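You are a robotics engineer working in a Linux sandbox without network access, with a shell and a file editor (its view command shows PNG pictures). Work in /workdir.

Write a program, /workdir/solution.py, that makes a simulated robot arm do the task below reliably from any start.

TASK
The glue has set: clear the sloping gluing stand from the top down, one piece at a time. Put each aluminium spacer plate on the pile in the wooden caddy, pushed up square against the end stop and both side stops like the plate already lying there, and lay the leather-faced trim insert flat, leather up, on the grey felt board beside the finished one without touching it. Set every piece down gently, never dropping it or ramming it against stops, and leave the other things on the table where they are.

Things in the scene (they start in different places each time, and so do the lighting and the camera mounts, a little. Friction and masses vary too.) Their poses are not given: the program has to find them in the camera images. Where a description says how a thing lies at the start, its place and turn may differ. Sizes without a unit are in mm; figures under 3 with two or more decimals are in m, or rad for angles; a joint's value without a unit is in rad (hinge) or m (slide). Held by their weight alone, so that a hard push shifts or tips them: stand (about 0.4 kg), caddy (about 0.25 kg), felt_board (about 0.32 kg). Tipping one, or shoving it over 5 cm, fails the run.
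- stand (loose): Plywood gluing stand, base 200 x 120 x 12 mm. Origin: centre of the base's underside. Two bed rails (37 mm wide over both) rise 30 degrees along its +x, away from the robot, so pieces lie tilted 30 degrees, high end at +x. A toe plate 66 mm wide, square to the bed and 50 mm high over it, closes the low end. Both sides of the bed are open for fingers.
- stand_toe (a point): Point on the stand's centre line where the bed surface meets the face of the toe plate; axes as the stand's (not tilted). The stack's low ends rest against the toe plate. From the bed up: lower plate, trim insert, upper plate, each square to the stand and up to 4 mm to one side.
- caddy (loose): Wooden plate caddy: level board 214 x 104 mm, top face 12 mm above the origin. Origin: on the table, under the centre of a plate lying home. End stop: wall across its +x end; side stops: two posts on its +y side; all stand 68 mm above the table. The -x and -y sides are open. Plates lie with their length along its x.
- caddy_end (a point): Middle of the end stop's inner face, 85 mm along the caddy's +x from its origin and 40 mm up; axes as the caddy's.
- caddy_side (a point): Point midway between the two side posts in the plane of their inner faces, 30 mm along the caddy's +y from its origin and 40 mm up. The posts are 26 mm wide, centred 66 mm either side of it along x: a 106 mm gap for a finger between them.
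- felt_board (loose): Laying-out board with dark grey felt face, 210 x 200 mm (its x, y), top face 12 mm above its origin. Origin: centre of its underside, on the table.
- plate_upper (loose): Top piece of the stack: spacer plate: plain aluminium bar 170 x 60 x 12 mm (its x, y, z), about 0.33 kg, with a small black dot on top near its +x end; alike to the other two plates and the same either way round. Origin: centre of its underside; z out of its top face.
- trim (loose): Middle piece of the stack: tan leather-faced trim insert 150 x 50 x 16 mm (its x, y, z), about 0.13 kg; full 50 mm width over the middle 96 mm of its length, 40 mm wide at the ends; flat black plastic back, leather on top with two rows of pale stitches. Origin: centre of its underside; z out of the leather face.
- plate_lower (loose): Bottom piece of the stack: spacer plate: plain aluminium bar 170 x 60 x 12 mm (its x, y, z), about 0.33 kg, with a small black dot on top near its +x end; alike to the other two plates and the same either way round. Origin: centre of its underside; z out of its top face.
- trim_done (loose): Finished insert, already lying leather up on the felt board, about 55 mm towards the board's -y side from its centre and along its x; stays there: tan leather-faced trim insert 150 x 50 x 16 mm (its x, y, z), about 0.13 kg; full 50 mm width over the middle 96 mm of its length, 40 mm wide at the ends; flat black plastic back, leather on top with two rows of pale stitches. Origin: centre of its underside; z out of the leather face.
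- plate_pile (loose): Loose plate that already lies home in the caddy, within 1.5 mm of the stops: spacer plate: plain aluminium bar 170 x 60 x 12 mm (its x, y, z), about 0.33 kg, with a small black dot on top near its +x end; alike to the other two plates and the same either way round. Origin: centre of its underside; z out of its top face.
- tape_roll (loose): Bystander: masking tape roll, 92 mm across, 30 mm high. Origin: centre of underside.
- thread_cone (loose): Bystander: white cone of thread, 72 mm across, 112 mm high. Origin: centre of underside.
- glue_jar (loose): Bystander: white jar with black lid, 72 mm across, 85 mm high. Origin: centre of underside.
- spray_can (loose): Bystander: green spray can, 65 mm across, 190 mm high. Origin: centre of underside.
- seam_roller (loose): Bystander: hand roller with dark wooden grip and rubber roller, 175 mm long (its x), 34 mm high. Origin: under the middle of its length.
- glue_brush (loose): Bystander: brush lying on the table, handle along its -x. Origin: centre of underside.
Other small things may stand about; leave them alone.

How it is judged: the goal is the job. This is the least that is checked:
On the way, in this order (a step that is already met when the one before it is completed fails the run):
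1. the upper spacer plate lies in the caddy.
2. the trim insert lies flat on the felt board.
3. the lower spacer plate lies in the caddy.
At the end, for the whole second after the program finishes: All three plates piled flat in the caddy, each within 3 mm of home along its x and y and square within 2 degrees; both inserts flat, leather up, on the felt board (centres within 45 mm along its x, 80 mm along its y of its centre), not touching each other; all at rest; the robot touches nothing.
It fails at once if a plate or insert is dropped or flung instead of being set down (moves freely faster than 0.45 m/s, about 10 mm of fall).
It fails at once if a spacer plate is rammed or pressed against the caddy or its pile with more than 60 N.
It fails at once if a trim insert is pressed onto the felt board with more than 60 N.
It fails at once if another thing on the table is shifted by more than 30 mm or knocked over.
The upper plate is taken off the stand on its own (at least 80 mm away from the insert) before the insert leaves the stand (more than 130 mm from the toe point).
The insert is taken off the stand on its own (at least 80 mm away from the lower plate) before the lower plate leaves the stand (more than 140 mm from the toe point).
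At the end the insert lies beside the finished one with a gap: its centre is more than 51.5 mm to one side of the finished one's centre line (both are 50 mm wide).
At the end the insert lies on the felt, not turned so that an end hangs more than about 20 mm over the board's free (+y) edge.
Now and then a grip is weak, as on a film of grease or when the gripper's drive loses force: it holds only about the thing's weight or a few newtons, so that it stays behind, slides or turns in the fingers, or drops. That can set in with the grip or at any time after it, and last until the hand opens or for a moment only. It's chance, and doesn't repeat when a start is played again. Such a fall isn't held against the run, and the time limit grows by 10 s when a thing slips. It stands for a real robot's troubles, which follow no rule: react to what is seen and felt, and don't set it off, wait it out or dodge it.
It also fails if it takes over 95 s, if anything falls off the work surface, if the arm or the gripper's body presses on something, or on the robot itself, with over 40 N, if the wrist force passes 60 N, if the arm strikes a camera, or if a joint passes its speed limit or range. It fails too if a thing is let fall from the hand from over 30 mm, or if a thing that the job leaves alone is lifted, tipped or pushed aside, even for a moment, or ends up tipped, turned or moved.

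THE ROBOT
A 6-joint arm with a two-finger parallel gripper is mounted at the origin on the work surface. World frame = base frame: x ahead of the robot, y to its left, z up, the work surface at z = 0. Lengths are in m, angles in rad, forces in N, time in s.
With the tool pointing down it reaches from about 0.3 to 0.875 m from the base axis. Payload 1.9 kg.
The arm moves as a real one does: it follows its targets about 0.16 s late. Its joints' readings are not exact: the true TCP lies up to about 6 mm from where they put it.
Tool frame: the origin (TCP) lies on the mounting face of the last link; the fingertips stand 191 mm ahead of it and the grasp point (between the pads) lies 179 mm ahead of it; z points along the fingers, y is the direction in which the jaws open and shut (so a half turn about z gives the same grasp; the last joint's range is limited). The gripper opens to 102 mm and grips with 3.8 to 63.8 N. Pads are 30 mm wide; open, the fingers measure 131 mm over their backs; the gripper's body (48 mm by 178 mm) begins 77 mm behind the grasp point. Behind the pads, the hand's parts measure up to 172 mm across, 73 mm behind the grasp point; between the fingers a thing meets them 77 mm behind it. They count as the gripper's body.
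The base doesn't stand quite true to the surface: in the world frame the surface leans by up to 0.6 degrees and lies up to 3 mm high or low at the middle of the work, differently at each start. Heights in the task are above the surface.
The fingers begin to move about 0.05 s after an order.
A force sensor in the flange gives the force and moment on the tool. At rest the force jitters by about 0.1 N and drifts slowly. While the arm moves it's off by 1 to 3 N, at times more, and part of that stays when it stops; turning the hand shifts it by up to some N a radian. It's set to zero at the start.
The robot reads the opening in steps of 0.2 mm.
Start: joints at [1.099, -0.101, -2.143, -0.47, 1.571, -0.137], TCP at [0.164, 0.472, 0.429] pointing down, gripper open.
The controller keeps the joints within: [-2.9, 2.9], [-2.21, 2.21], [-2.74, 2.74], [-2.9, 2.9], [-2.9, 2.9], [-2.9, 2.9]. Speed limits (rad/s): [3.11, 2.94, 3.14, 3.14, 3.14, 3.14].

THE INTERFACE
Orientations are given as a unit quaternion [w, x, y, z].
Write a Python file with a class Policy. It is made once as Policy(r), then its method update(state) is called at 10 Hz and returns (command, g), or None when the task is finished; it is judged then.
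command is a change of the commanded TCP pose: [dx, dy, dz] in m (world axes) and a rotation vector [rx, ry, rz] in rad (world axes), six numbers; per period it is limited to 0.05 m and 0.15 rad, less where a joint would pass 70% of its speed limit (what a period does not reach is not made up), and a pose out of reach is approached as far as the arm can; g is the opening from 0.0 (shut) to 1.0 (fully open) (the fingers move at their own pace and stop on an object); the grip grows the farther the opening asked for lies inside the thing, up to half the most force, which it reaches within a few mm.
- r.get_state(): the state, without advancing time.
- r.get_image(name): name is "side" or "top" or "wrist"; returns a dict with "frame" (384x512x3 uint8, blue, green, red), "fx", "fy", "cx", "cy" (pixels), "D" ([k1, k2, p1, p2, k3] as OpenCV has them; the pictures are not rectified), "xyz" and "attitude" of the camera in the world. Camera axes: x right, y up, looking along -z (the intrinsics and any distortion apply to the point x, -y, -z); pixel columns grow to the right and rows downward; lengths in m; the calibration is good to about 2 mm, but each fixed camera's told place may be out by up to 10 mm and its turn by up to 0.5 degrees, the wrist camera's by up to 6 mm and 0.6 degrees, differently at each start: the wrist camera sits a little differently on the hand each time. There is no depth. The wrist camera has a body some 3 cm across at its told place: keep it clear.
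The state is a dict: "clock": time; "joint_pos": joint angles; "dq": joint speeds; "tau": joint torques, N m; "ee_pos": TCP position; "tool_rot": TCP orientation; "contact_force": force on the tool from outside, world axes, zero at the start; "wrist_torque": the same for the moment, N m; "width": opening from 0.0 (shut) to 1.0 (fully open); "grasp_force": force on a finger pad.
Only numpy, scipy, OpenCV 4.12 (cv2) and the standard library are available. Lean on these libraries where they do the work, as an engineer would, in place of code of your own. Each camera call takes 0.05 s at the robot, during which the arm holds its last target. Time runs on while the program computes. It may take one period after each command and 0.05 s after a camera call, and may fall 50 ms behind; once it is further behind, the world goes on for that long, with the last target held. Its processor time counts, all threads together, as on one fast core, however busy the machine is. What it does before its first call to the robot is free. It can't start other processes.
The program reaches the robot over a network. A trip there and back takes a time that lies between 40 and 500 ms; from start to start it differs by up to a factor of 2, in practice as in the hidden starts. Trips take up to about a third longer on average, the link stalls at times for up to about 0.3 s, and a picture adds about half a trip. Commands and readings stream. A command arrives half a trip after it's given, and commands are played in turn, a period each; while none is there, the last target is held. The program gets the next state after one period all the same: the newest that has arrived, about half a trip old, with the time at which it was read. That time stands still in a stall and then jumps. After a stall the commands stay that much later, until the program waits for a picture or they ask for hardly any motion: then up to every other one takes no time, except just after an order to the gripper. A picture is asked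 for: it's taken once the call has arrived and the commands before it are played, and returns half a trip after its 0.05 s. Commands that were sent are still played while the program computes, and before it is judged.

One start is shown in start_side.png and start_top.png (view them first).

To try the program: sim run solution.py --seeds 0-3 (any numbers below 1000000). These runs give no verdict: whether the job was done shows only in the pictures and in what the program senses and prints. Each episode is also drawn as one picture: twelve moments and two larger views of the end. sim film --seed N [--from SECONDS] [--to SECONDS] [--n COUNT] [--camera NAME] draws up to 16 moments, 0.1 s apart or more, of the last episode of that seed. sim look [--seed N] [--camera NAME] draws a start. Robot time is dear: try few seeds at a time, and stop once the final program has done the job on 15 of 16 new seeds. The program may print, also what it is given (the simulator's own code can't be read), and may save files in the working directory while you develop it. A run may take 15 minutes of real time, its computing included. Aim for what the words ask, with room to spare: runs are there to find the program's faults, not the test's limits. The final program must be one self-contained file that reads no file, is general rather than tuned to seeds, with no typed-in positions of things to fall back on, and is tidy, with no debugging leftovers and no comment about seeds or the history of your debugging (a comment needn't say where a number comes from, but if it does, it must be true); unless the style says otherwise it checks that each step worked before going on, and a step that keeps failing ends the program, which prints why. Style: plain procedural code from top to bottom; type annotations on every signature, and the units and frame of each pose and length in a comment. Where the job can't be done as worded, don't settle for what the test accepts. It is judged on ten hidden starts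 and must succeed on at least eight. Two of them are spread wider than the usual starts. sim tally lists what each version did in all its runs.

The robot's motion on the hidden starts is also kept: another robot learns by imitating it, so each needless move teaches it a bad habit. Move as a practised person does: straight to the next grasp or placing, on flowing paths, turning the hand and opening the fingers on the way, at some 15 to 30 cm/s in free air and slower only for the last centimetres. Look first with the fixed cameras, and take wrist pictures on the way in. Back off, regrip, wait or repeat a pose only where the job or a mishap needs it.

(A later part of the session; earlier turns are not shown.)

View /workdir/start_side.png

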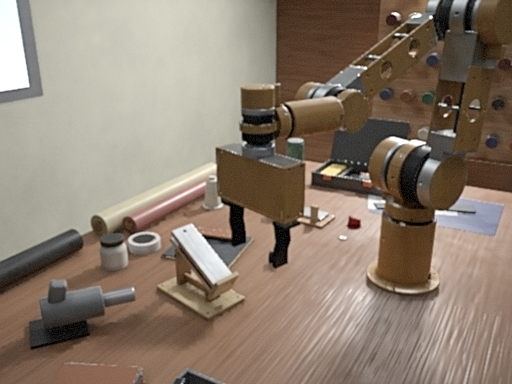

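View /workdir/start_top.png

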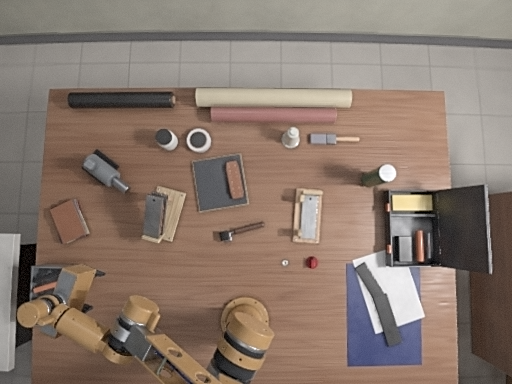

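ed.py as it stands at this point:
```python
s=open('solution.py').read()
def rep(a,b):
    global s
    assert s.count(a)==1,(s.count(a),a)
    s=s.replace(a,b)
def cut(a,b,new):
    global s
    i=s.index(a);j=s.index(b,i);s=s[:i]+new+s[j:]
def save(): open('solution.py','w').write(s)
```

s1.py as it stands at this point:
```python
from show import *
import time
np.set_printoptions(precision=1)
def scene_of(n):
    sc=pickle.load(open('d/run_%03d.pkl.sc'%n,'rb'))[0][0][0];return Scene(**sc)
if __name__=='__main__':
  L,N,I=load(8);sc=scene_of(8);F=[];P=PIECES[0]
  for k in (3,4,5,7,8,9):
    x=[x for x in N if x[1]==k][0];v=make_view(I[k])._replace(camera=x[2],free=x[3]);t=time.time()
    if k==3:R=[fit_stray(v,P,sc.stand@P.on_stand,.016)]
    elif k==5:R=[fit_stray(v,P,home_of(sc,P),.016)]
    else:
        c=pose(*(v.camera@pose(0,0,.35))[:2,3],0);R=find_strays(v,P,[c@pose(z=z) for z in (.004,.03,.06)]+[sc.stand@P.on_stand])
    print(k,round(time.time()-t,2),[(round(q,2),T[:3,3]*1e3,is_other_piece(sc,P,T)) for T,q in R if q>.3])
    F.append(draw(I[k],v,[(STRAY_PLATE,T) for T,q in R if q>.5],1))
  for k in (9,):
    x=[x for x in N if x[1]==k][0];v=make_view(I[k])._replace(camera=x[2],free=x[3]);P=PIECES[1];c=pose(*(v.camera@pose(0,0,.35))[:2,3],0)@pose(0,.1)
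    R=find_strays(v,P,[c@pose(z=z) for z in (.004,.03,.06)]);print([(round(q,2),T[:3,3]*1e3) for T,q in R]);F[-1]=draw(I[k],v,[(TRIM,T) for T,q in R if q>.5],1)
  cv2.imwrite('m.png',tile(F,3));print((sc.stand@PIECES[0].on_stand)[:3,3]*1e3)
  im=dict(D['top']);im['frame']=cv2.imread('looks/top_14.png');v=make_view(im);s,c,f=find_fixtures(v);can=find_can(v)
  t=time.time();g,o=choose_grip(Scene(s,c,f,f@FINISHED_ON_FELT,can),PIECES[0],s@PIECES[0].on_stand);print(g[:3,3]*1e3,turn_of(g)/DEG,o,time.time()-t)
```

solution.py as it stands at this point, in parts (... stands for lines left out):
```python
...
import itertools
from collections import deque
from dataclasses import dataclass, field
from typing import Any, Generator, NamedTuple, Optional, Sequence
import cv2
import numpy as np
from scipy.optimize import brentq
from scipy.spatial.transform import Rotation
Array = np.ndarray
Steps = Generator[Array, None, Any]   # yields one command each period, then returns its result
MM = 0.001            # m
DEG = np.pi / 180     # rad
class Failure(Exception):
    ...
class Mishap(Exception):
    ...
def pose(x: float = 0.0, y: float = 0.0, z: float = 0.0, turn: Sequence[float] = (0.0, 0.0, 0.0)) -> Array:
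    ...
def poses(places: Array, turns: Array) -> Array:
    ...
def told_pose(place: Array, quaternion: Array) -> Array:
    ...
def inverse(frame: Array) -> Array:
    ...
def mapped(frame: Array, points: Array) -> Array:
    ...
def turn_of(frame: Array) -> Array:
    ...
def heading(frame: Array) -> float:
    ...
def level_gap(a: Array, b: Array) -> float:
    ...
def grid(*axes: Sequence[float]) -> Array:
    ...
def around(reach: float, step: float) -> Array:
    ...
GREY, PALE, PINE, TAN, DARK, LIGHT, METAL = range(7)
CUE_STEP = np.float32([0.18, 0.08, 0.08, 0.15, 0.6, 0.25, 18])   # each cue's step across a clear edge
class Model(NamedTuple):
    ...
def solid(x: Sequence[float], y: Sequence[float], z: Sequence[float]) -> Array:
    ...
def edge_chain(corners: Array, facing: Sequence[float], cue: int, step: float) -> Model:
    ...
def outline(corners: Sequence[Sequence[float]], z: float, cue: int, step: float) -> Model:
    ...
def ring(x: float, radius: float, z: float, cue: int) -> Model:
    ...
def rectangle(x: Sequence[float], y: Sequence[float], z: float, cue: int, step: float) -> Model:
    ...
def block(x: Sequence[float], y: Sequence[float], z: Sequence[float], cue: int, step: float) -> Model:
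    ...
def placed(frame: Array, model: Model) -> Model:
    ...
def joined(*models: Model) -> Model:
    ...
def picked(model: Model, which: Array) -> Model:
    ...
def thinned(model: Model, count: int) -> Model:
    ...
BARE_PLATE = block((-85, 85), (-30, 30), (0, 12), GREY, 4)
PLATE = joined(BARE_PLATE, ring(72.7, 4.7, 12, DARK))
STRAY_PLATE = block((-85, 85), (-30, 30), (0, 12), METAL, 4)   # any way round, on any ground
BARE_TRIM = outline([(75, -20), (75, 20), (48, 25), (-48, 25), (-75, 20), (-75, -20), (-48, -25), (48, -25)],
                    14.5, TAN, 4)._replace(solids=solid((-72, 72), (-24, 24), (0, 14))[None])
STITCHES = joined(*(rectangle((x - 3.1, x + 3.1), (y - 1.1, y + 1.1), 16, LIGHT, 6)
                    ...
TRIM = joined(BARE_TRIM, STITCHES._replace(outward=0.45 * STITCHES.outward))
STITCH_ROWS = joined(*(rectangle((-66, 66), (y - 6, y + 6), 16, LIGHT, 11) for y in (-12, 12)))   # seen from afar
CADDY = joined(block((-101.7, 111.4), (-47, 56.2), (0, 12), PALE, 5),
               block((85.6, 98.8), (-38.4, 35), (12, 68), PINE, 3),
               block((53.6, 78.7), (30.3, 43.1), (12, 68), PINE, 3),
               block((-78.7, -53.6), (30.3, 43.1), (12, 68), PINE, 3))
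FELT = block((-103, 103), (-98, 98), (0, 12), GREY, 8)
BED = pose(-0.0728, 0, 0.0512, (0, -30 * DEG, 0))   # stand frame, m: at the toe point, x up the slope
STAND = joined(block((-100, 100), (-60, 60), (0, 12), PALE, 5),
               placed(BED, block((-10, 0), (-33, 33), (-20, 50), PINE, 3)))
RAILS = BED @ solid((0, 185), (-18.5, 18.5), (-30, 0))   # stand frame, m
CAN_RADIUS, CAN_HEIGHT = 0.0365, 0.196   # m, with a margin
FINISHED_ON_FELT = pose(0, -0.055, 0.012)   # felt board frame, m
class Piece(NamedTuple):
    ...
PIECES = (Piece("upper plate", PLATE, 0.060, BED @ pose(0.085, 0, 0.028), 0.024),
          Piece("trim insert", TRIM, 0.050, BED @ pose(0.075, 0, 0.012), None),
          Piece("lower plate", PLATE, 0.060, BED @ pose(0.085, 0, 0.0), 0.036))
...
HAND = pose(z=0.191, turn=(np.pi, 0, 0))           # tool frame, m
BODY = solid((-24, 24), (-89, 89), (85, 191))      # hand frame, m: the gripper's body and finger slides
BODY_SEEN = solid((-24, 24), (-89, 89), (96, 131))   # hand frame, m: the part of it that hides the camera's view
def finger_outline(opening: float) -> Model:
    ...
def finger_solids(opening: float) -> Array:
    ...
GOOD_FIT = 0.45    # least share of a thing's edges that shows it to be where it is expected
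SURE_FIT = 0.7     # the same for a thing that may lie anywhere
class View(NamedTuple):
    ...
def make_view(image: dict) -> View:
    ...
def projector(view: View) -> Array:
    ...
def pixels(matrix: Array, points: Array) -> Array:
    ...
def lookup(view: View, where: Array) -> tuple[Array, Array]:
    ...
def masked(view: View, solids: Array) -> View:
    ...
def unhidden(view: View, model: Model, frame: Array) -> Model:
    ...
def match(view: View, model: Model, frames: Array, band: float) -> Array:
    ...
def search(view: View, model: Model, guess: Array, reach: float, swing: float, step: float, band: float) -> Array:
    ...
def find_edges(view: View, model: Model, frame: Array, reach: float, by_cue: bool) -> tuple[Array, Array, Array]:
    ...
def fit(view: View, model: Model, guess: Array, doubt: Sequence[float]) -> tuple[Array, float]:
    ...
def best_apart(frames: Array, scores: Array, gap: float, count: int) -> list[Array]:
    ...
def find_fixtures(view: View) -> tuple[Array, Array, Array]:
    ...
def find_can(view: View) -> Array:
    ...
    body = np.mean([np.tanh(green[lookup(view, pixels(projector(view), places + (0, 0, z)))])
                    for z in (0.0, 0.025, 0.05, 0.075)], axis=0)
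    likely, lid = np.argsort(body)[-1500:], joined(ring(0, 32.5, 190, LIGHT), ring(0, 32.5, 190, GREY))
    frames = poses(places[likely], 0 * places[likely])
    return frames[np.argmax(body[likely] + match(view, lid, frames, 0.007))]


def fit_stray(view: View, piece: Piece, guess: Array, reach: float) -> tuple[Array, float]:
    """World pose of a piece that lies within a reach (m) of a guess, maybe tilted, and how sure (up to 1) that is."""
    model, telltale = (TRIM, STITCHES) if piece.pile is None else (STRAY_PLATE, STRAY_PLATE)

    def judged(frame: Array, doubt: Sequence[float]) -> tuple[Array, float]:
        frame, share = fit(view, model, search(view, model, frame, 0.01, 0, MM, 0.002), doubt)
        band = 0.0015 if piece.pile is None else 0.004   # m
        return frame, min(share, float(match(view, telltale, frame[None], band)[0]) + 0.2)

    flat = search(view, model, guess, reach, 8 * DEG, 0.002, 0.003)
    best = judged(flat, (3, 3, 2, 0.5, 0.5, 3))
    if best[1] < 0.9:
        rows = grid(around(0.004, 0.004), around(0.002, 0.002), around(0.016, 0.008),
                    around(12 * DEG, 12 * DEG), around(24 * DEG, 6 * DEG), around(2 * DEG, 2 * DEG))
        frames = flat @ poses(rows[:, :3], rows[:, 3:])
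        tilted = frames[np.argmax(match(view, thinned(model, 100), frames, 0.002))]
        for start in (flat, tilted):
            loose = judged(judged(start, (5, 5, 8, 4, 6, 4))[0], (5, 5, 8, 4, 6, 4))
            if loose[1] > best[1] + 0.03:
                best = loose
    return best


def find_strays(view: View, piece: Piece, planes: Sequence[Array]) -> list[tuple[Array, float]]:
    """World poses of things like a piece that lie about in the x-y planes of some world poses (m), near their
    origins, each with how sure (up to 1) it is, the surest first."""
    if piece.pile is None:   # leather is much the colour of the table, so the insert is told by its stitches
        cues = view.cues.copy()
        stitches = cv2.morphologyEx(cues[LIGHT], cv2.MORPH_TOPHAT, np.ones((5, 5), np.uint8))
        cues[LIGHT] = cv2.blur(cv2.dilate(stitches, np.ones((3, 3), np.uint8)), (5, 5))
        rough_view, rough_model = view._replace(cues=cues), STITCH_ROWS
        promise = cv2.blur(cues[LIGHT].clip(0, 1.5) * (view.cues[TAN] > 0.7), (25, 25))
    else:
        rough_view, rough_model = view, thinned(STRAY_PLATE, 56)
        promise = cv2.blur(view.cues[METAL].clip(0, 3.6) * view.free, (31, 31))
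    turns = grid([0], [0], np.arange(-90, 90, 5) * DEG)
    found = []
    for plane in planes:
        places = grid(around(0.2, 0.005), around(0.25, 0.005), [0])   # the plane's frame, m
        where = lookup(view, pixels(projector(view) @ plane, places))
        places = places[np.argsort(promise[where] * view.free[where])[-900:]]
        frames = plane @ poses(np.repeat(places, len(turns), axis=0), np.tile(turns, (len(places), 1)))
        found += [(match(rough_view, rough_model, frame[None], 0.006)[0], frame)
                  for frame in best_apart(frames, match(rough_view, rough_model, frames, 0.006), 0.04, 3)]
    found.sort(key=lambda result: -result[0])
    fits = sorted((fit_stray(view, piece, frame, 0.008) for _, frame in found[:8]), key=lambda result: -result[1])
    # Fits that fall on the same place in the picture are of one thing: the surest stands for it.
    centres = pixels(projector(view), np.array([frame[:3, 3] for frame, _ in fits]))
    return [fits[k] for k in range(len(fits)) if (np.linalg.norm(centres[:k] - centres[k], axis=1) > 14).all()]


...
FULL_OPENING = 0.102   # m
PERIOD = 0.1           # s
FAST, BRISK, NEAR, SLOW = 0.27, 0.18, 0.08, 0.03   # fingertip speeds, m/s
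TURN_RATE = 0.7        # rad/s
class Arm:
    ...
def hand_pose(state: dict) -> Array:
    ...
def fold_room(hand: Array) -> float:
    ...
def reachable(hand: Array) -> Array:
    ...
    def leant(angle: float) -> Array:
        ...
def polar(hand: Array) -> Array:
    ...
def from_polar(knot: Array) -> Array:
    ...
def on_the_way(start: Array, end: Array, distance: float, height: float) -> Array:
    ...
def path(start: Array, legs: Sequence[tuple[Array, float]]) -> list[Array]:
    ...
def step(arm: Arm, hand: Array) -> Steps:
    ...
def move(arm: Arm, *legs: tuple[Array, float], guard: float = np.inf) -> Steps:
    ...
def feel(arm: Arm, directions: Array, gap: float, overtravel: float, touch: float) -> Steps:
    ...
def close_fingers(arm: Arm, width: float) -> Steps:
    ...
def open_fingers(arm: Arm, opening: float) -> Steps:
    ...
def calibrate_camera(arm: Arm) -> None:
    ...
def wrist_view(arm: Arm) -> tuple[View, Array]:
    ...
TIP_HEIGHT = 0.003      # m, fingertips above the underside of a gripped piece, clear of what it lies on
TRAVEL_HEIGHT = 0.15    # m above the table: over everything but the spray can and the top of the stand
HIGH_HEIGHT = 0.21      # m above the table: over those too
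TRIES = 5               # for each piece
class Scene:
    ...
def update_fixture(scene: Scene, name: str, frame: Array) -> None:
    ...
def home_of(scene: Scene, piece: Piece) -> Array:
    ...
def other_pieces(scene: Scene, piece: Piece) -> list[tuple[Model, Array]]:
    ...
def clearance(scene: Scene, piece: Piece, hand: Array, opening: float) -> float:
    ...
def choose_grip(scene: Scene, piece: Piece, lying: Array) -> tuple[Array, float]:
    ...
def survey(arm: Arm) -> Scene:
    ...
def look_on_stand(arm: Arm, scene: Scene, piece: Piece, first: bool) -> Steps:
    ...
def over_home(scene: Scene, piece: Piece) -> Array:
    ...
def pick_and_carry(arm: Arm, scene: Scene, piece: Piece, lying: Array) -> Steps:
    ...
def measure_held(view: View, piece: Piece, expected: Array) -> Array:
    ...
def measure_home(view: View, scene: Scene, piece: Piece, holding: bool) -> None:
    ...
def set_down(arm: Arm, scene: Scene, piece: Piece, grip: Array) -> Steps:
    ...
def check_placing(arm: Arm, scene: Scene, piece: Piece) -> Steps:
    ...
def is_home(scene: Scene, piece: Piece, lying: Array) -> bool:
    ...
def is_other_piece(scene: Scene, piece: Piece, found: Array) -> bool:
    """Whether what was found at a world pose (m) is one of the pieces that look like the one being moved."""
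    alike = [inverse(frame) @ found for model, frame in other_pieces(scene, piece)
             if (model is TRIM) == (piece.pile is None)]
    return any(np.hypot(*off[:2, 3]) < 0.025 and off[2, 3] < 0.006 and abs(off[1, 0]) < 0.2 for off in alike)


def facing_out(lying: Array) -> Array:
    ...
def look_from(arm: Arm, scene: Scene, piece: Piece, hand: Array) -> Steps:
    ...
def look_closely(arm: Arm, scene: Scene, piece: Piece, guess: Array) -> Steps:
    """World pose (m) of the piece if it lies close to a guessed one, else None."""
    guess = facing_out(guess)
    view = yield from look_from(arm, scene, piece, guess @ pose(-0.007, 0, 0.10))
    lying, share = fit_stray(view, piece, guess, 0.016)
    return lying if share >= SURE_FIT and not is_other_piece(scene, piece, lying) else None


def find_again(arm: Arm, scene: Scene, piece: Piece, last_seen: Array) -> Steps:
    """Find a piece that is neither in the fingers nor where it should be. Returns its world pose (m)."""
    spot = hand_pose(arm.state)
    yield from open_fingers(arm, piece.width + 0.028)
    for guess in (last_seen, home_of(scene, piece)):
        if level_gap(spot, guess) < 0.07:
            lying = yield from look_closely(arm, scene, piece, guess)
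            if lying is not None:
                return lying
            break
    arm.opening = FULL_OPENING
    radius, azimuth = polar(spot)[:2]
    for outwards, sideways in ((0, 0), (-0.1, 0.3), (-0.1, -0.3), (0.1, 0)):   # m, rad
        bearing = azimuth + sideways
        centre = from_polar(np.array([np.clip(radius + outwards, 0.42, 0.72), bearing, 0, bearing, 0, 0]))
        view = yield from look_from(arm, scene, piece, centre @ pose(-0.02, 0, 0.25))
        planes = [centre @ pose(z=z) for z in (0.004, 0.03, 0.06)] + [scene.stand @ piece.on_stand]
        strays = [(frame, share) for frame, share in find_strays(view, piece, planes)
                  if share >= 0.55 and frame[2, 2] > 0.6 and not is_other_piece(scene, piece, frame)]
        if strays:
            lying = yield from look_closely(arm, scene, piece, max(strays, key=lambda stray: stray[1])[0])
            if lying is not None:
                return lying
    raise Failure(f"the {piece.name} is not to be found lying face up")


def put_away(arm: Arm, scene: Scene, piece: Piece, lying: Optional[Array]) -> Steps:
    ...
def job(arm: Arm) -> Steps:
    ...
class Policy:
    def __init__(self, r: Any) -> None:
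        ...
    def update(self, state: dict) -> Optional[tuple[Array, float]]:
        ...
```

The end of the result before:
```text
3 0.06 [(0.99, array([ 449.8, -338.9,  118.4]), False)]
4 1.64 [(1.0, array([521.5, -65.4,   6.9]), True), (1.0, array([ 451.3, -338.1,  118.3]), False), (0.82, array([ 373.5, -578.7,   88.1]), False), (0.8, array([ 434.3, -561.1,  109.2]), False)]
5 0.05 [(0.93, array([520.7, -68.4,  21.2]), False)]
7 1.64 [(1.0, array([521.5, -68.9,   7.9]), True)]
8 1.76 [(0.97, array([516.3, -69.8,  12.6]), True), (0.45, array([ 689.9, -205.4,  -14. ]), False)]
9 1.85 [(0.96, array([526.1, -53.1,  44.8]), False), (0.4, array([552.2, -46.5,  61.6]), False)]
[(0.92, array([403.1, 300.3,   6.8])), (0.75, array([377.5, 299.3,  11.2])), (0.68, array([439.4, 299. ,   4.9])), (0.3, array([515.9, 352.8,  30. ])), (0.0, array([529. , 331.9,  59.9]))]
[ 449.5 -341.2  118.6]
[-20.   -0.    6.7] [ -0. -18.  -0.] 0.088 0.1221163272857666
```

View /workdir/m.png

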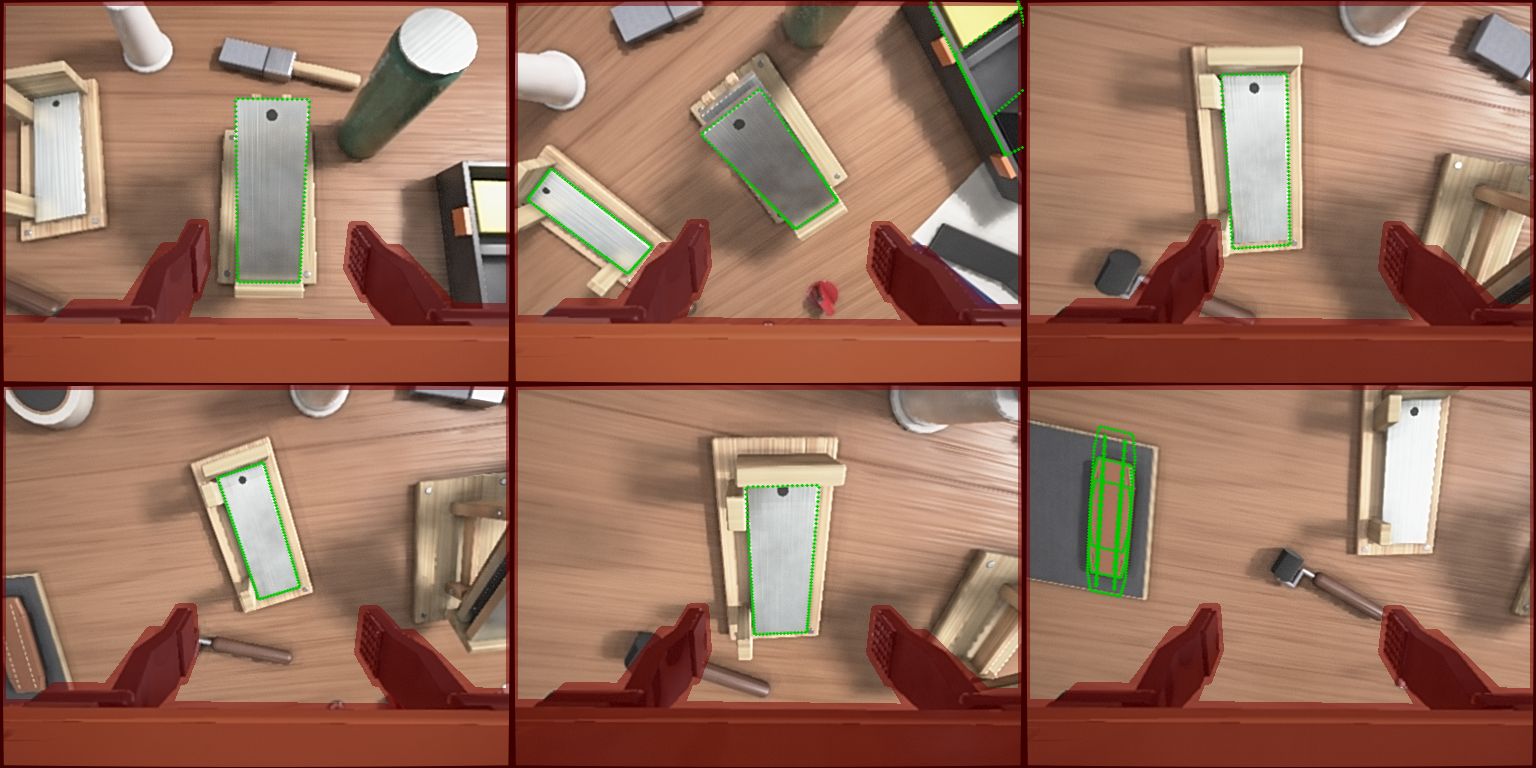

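```bash
cd /workdir; python3 - <<'E'
from ed import *
cut("def fit_stray(","def find_strays",'''def fit_stray(view: View, piece: Piece, guess: Array, reach: float) -> tuple[Array, float]:
    """World pose of a piece that lies within a reach (m) of a guess, maybe tilted, and how sure (up to 1) that is."""
    model, telltale, band = (TRIM, TRIM, 0.003) if piece.pile is None else (STRAY_PLATE, STRAY_PLATE, 0.0015)
    flat = search(view, model, guess, reach, 8 * DEG, 0.002, 0.003)
    rows = grid(around(0.004, 0.004), around(0.002, 0.002), around(0.016, 0.008),
                around(12 * DEG, 12 * DEG), around(24 * DEG, 6 * DEG), around(2 * DEG, 2 * DEG))
    frames = flat @ poses(rows[:, :3], rows[:, 3:])
    tilted = frames[np.argmax(match(view, thinned(model, 100), frames, 0.002))]
    towards = view.camera[:3, 3] - flat[:3, 3]
    towards *= 0.012 / (towards @ flat[:3, 2])   # world, m: one layer nearer to the camera along its line of sight
    tight, loose = (3, 3, 3, 0.5, 0.5, 3), (5, 5, 8, 4, 6, 4)
    fits = []
    # A piece most often lies as guessed, so the freer fits must do better by a margin.
    for frame, doubt, margin in ((flat, tight, 0), (pose(*towards) @ flat, tight, 0), (pose(*-towards) @ flat, tight, 0),
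                                 (flat, loose, 0.015), (tilted, loose, 0.015)):
        for _ in range(2):
            frame, share = fit(view, model, search(view, model, frame, 0.01, 0, 1.25 * MM, 0.002), doubt)
        fits.append((float(match(view, telltale, frame[None], band)[0]) - margin, frame, share))
    _, frame, share = max(fits, key=lambda result: result[0])
    in_sight = view.free[lookup(view, pixels(projector(view) @ frame, model.points))].mean()
    contrast = match(view, STITCHES if piece.pile is None else model, frame[None], 0.0015 if piece.pile is None else 0.004)
    return frame, float(min(share, contrast[0] + 0.2, in_sight / 0.9))


''')
rep("axis=1) > 14).all()]","axis=1) > 28).all()]")
rep("for _, frame in found[:8])","for _, frame in found[:7])")
rep("np.hypot(*off[:2, 3]) < 0.025 and off[2, 3] < 0.006","abs(off[0, 3]) < 0.04 and abs(off[1, 3]) < 0.02 and off[2, 3] < 0.006")
cut("        strays = [(frame, share)","    raise Failure(f\"the {piece.name} is not to be found",'''        strays = [frame for frame, sure in find_strays(view, piece, planes)
                  if sure >= 0.55 and frame[2, 2] > 0.6 and not is_other_piece(scene, piece, frame)]
        for guess in strays[:2]:
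            lying = yield from look_closely(arm, scene, piece, guess)
            if lying is not None:
                return lying
''')
rep("    lying, share = fit_stray(view, piece, guess, 0.016)\n    return lying if share >=","    lying, sure = fit_stray(view, piece, guess, 0.016)\n    return lying if sure >=")
save()
E
python3 s1.py
cat >> hooks.py <<'E'

_fs=fit_stray
def fit_stray(view,piece,guess,reach):
    n=len(_NOTES);T,q=_fs(view,piece,guess,reach);x=_NOTES[-1];del _NOTES[n:];_NOTES.append(('stray',*x[1:4],[(x[4][0][0],T)],q))
    if reach>.01:_say('close',round(q,2),T[:3,3]*1e3,turn_of(T)/DEG)
    return T,q
E
cat > inject.py <<'E'

# test only: let go of pieces in mid-carry without the policy knowing
_B2=Policy
class Policy(_B2):
    def __init__(s,r):
        super().__init__(r);s.plan=dict(PLAN);s.t0=None;s.until=-1;s.cur=None
    def update(s,st):
        out=super().update(st)
        if out is None: return out
        name=_SC[-1][1] if _SC else None
        if s.arm.holding is not None and name in s.plan:
            sc=Scene(**_SC[-1][0]);piece=[p for p in PIECES if p.name==name][0];a,b=_SC[-1][2],home_of(sc,piece)
            if level_gap(s.arm.target,a)>s.plan[name]*level_gap(a,b):
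                del s.plan[name];s.until=len(_LOG)+1;_say('INJECT',name)
        return (out[0],(s.arm.opening+.0125+.003)/FULL_OPENING) if len(_LOG)<=s.until else out
E
(cat solution.py hooks.py; echo "PLAN={'upper plate':.45,'trim insert':.5,'lower plate':.8}"; cat inject.py) > dev_drop.py; cat solution.py hooks.py > dev.py; sim run dev_drop.py --seeds 1 | grep -v drawn;  sim run dev.py --seeds 14 | grep -v drawn
```

```text
3 0.19 [(0.99, array([ 451.7, -339.2,  115.4]), False)]
4 2.03 [(1.0, array([521.1, -67.1,  10.2]), True), (0.98, array([ 460. , -340.9,  136.8]), False), (0.55, array([ 364.6, -578. ,   88.7]), False), (0.47, array([ 442.7, -550.8,  128.2]), False)]
5 0.19 [(1.0, array([521.9, -68.8,  11.5]), True)]
7 1.7 [(1.0, array([521.6, -68.7,  10.8]), True)]
8 1.99 [(0.97, array([516.3, -69.8,  12.6]), True), (0.45, array([ 690. , -208.1,  -17.2]), False)]
9 1.81 [(0.97, array([523.4, -66. ,  18. ]), True)]
[(0.78, array([404.6, 296.1,  13.8])), (0.27, array([515.2, 332.4,  41.1]))]
[ 449.5 -341.2  118.6]
[-20.   -0.    6.7] [ -0. -18.  -0.] 0.088 0.1853635311126709
seed 1: ran (65.8 s, 4.31 s of it while the program computed)
  peaks (forces smoothed over 0.04 s; joint_speed as a share of its limit): {'wrist_N': 7.38, 'joint_speed': 0.46}
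  printed:
    d/run_010.pkl
    5.5 INJECT upper plate
    upper plate: it slipped out of the fingers
    10.1 close 1.0 [632.  142.5  12.5] [-0.1  1.2 12.2]
    10.1 LIES upper plate [ 35.2 319.5 -12.2] [-0.2  1.2 14.5] False
    15.1 held [-0.4 -0.1 -1.4] [ 0.  -0.1 -0. ]
    17.2 feel True cmd [1.3 0.9] meas [0.5 0.1] F [-1.3 -1.   0.7] 0.9s
    18.1 feel True cmd [0.7] meas [-0.5] F [-0.9  0.8  3. ] 0.9s
    19.5 LIES upper plate [-0.6  0.1  0. ] [-0.   0.3  0.1] True
    24.9 INJECT trim insert
    trim insert: it slipped out of the fingers
    29.7 close 0.78 [561.5 246.7   3.2] [ 0.  -0.2 12.4]
    29.7 LIES trim insert [ -1.3 108.9  -9.5] [ 0.  -0.2 12.4] False
    29.7 grip [30.  -0.   6.7] [ 0. 18. -0.] 0.062
    34.5 held [ 1.  -0.  -0.8] [-0.   0.2  0.4]
    36.3 feel True cmd [0.3] meas [-1.] F [-1.   0.   4.1] 0.7s
    37.6 LIES trim insert [-2.7  2.5  0.4] [ 0.   0.5 -0.1] True
    43.8 INJECT lower plate
    lower plate: it slipped out of the fingers
    48.1 close 1.0 [600.5 -84.3   1.8] [-0.1  0.4  3.9]
    48.1 LIES lower plate [ 13.2  97.6 -34.4] [0.1 0.3 7.5] False
    48.1 grip [30.  -0.   6.7] [ 0. 18. -0.] 0.072
    52.6 held [-2.  -0.  -2.2] [ 0.  -0.4 -0.2]
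    54.5 feel True cmd [-0.1  0.6] meas [-0.8 -0.8] F [-2.5 -1.   0.2] 0.7s
    55.3 feel True cmd [0.7] meas [-0.7] F [ 0.6 -0.1  2.8] 0.8s
    56.6 LIES lower plate [-8.3 -0.2  0.8] [-0.   0.2  0.3] False
    lower plate: it does not lie as it should
    59.5 held [ 7.6 -0.2 -2.6] [ 0.   0.6 -0.1]
    61.9 feel True cmd [2.3 0.6] meas [1.2 0.5] F [-2.4 -1.3  1.6] 1.3s
    63.0 feel True cmd [1.7] meas [0.2] F [-1.   2.7  2.7] 1.1s
    64.5 LIES lower plate [-0.6  0.1 -0.1] [-0.   0.2  0.5] True
    done: the stand is clear
    shares amera:0.96 stand:0.97 stand:1.00 stray:1.00 stray:1.00 stray:0.40 stray:0.40 stray:0.47 stray:0.86 stray:0.40 stray:1.00 _held:1.00 _home:0.98 _home:0.97 acing:1.00 stand:0.98 stand:1.00 stray:0.77 stray:0.40 stray:0.79 stray:0.89 stray:0.26 stray:0.84 stray:0.50 stray:0.78 _held:0.85 _home:0.95 _home:1.00 acing:0.95 stand:0.94 stand:1.00 stray:1.00 stray:0.92 stray:0.96 stray:1.00 stray:0.93 stray:0.73 stray:0.44 stray:1.00 _held:1.00 _home:0.80 _home:0.86 acing:0.53 _held:0.07 _held:1.00 _home:0.98 _home:0.96 acing:0.99
1 run
seed 14: ran (9.08 s, 0.33 s of it while the program computed)
  peaks (forces smoothed over 0.04 s; joint_speed as a share of its limit): {'wrist_N': 5.03, 'joint_speed': 0.57}
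  printed:
    d/run_011.pkl
    2.7 grip [-20.    0.    6.7] [ -0. -18.  -0.] 0.088
    7.6 held [-2.5 -0.  -3.3] [0.  0.7 0.4]
    stopped: the wrist camera does not find the caddy
    shares amera:0.97 stand:0.94 stand:0.95 _held:0.98 _home:0.30
1 run
```

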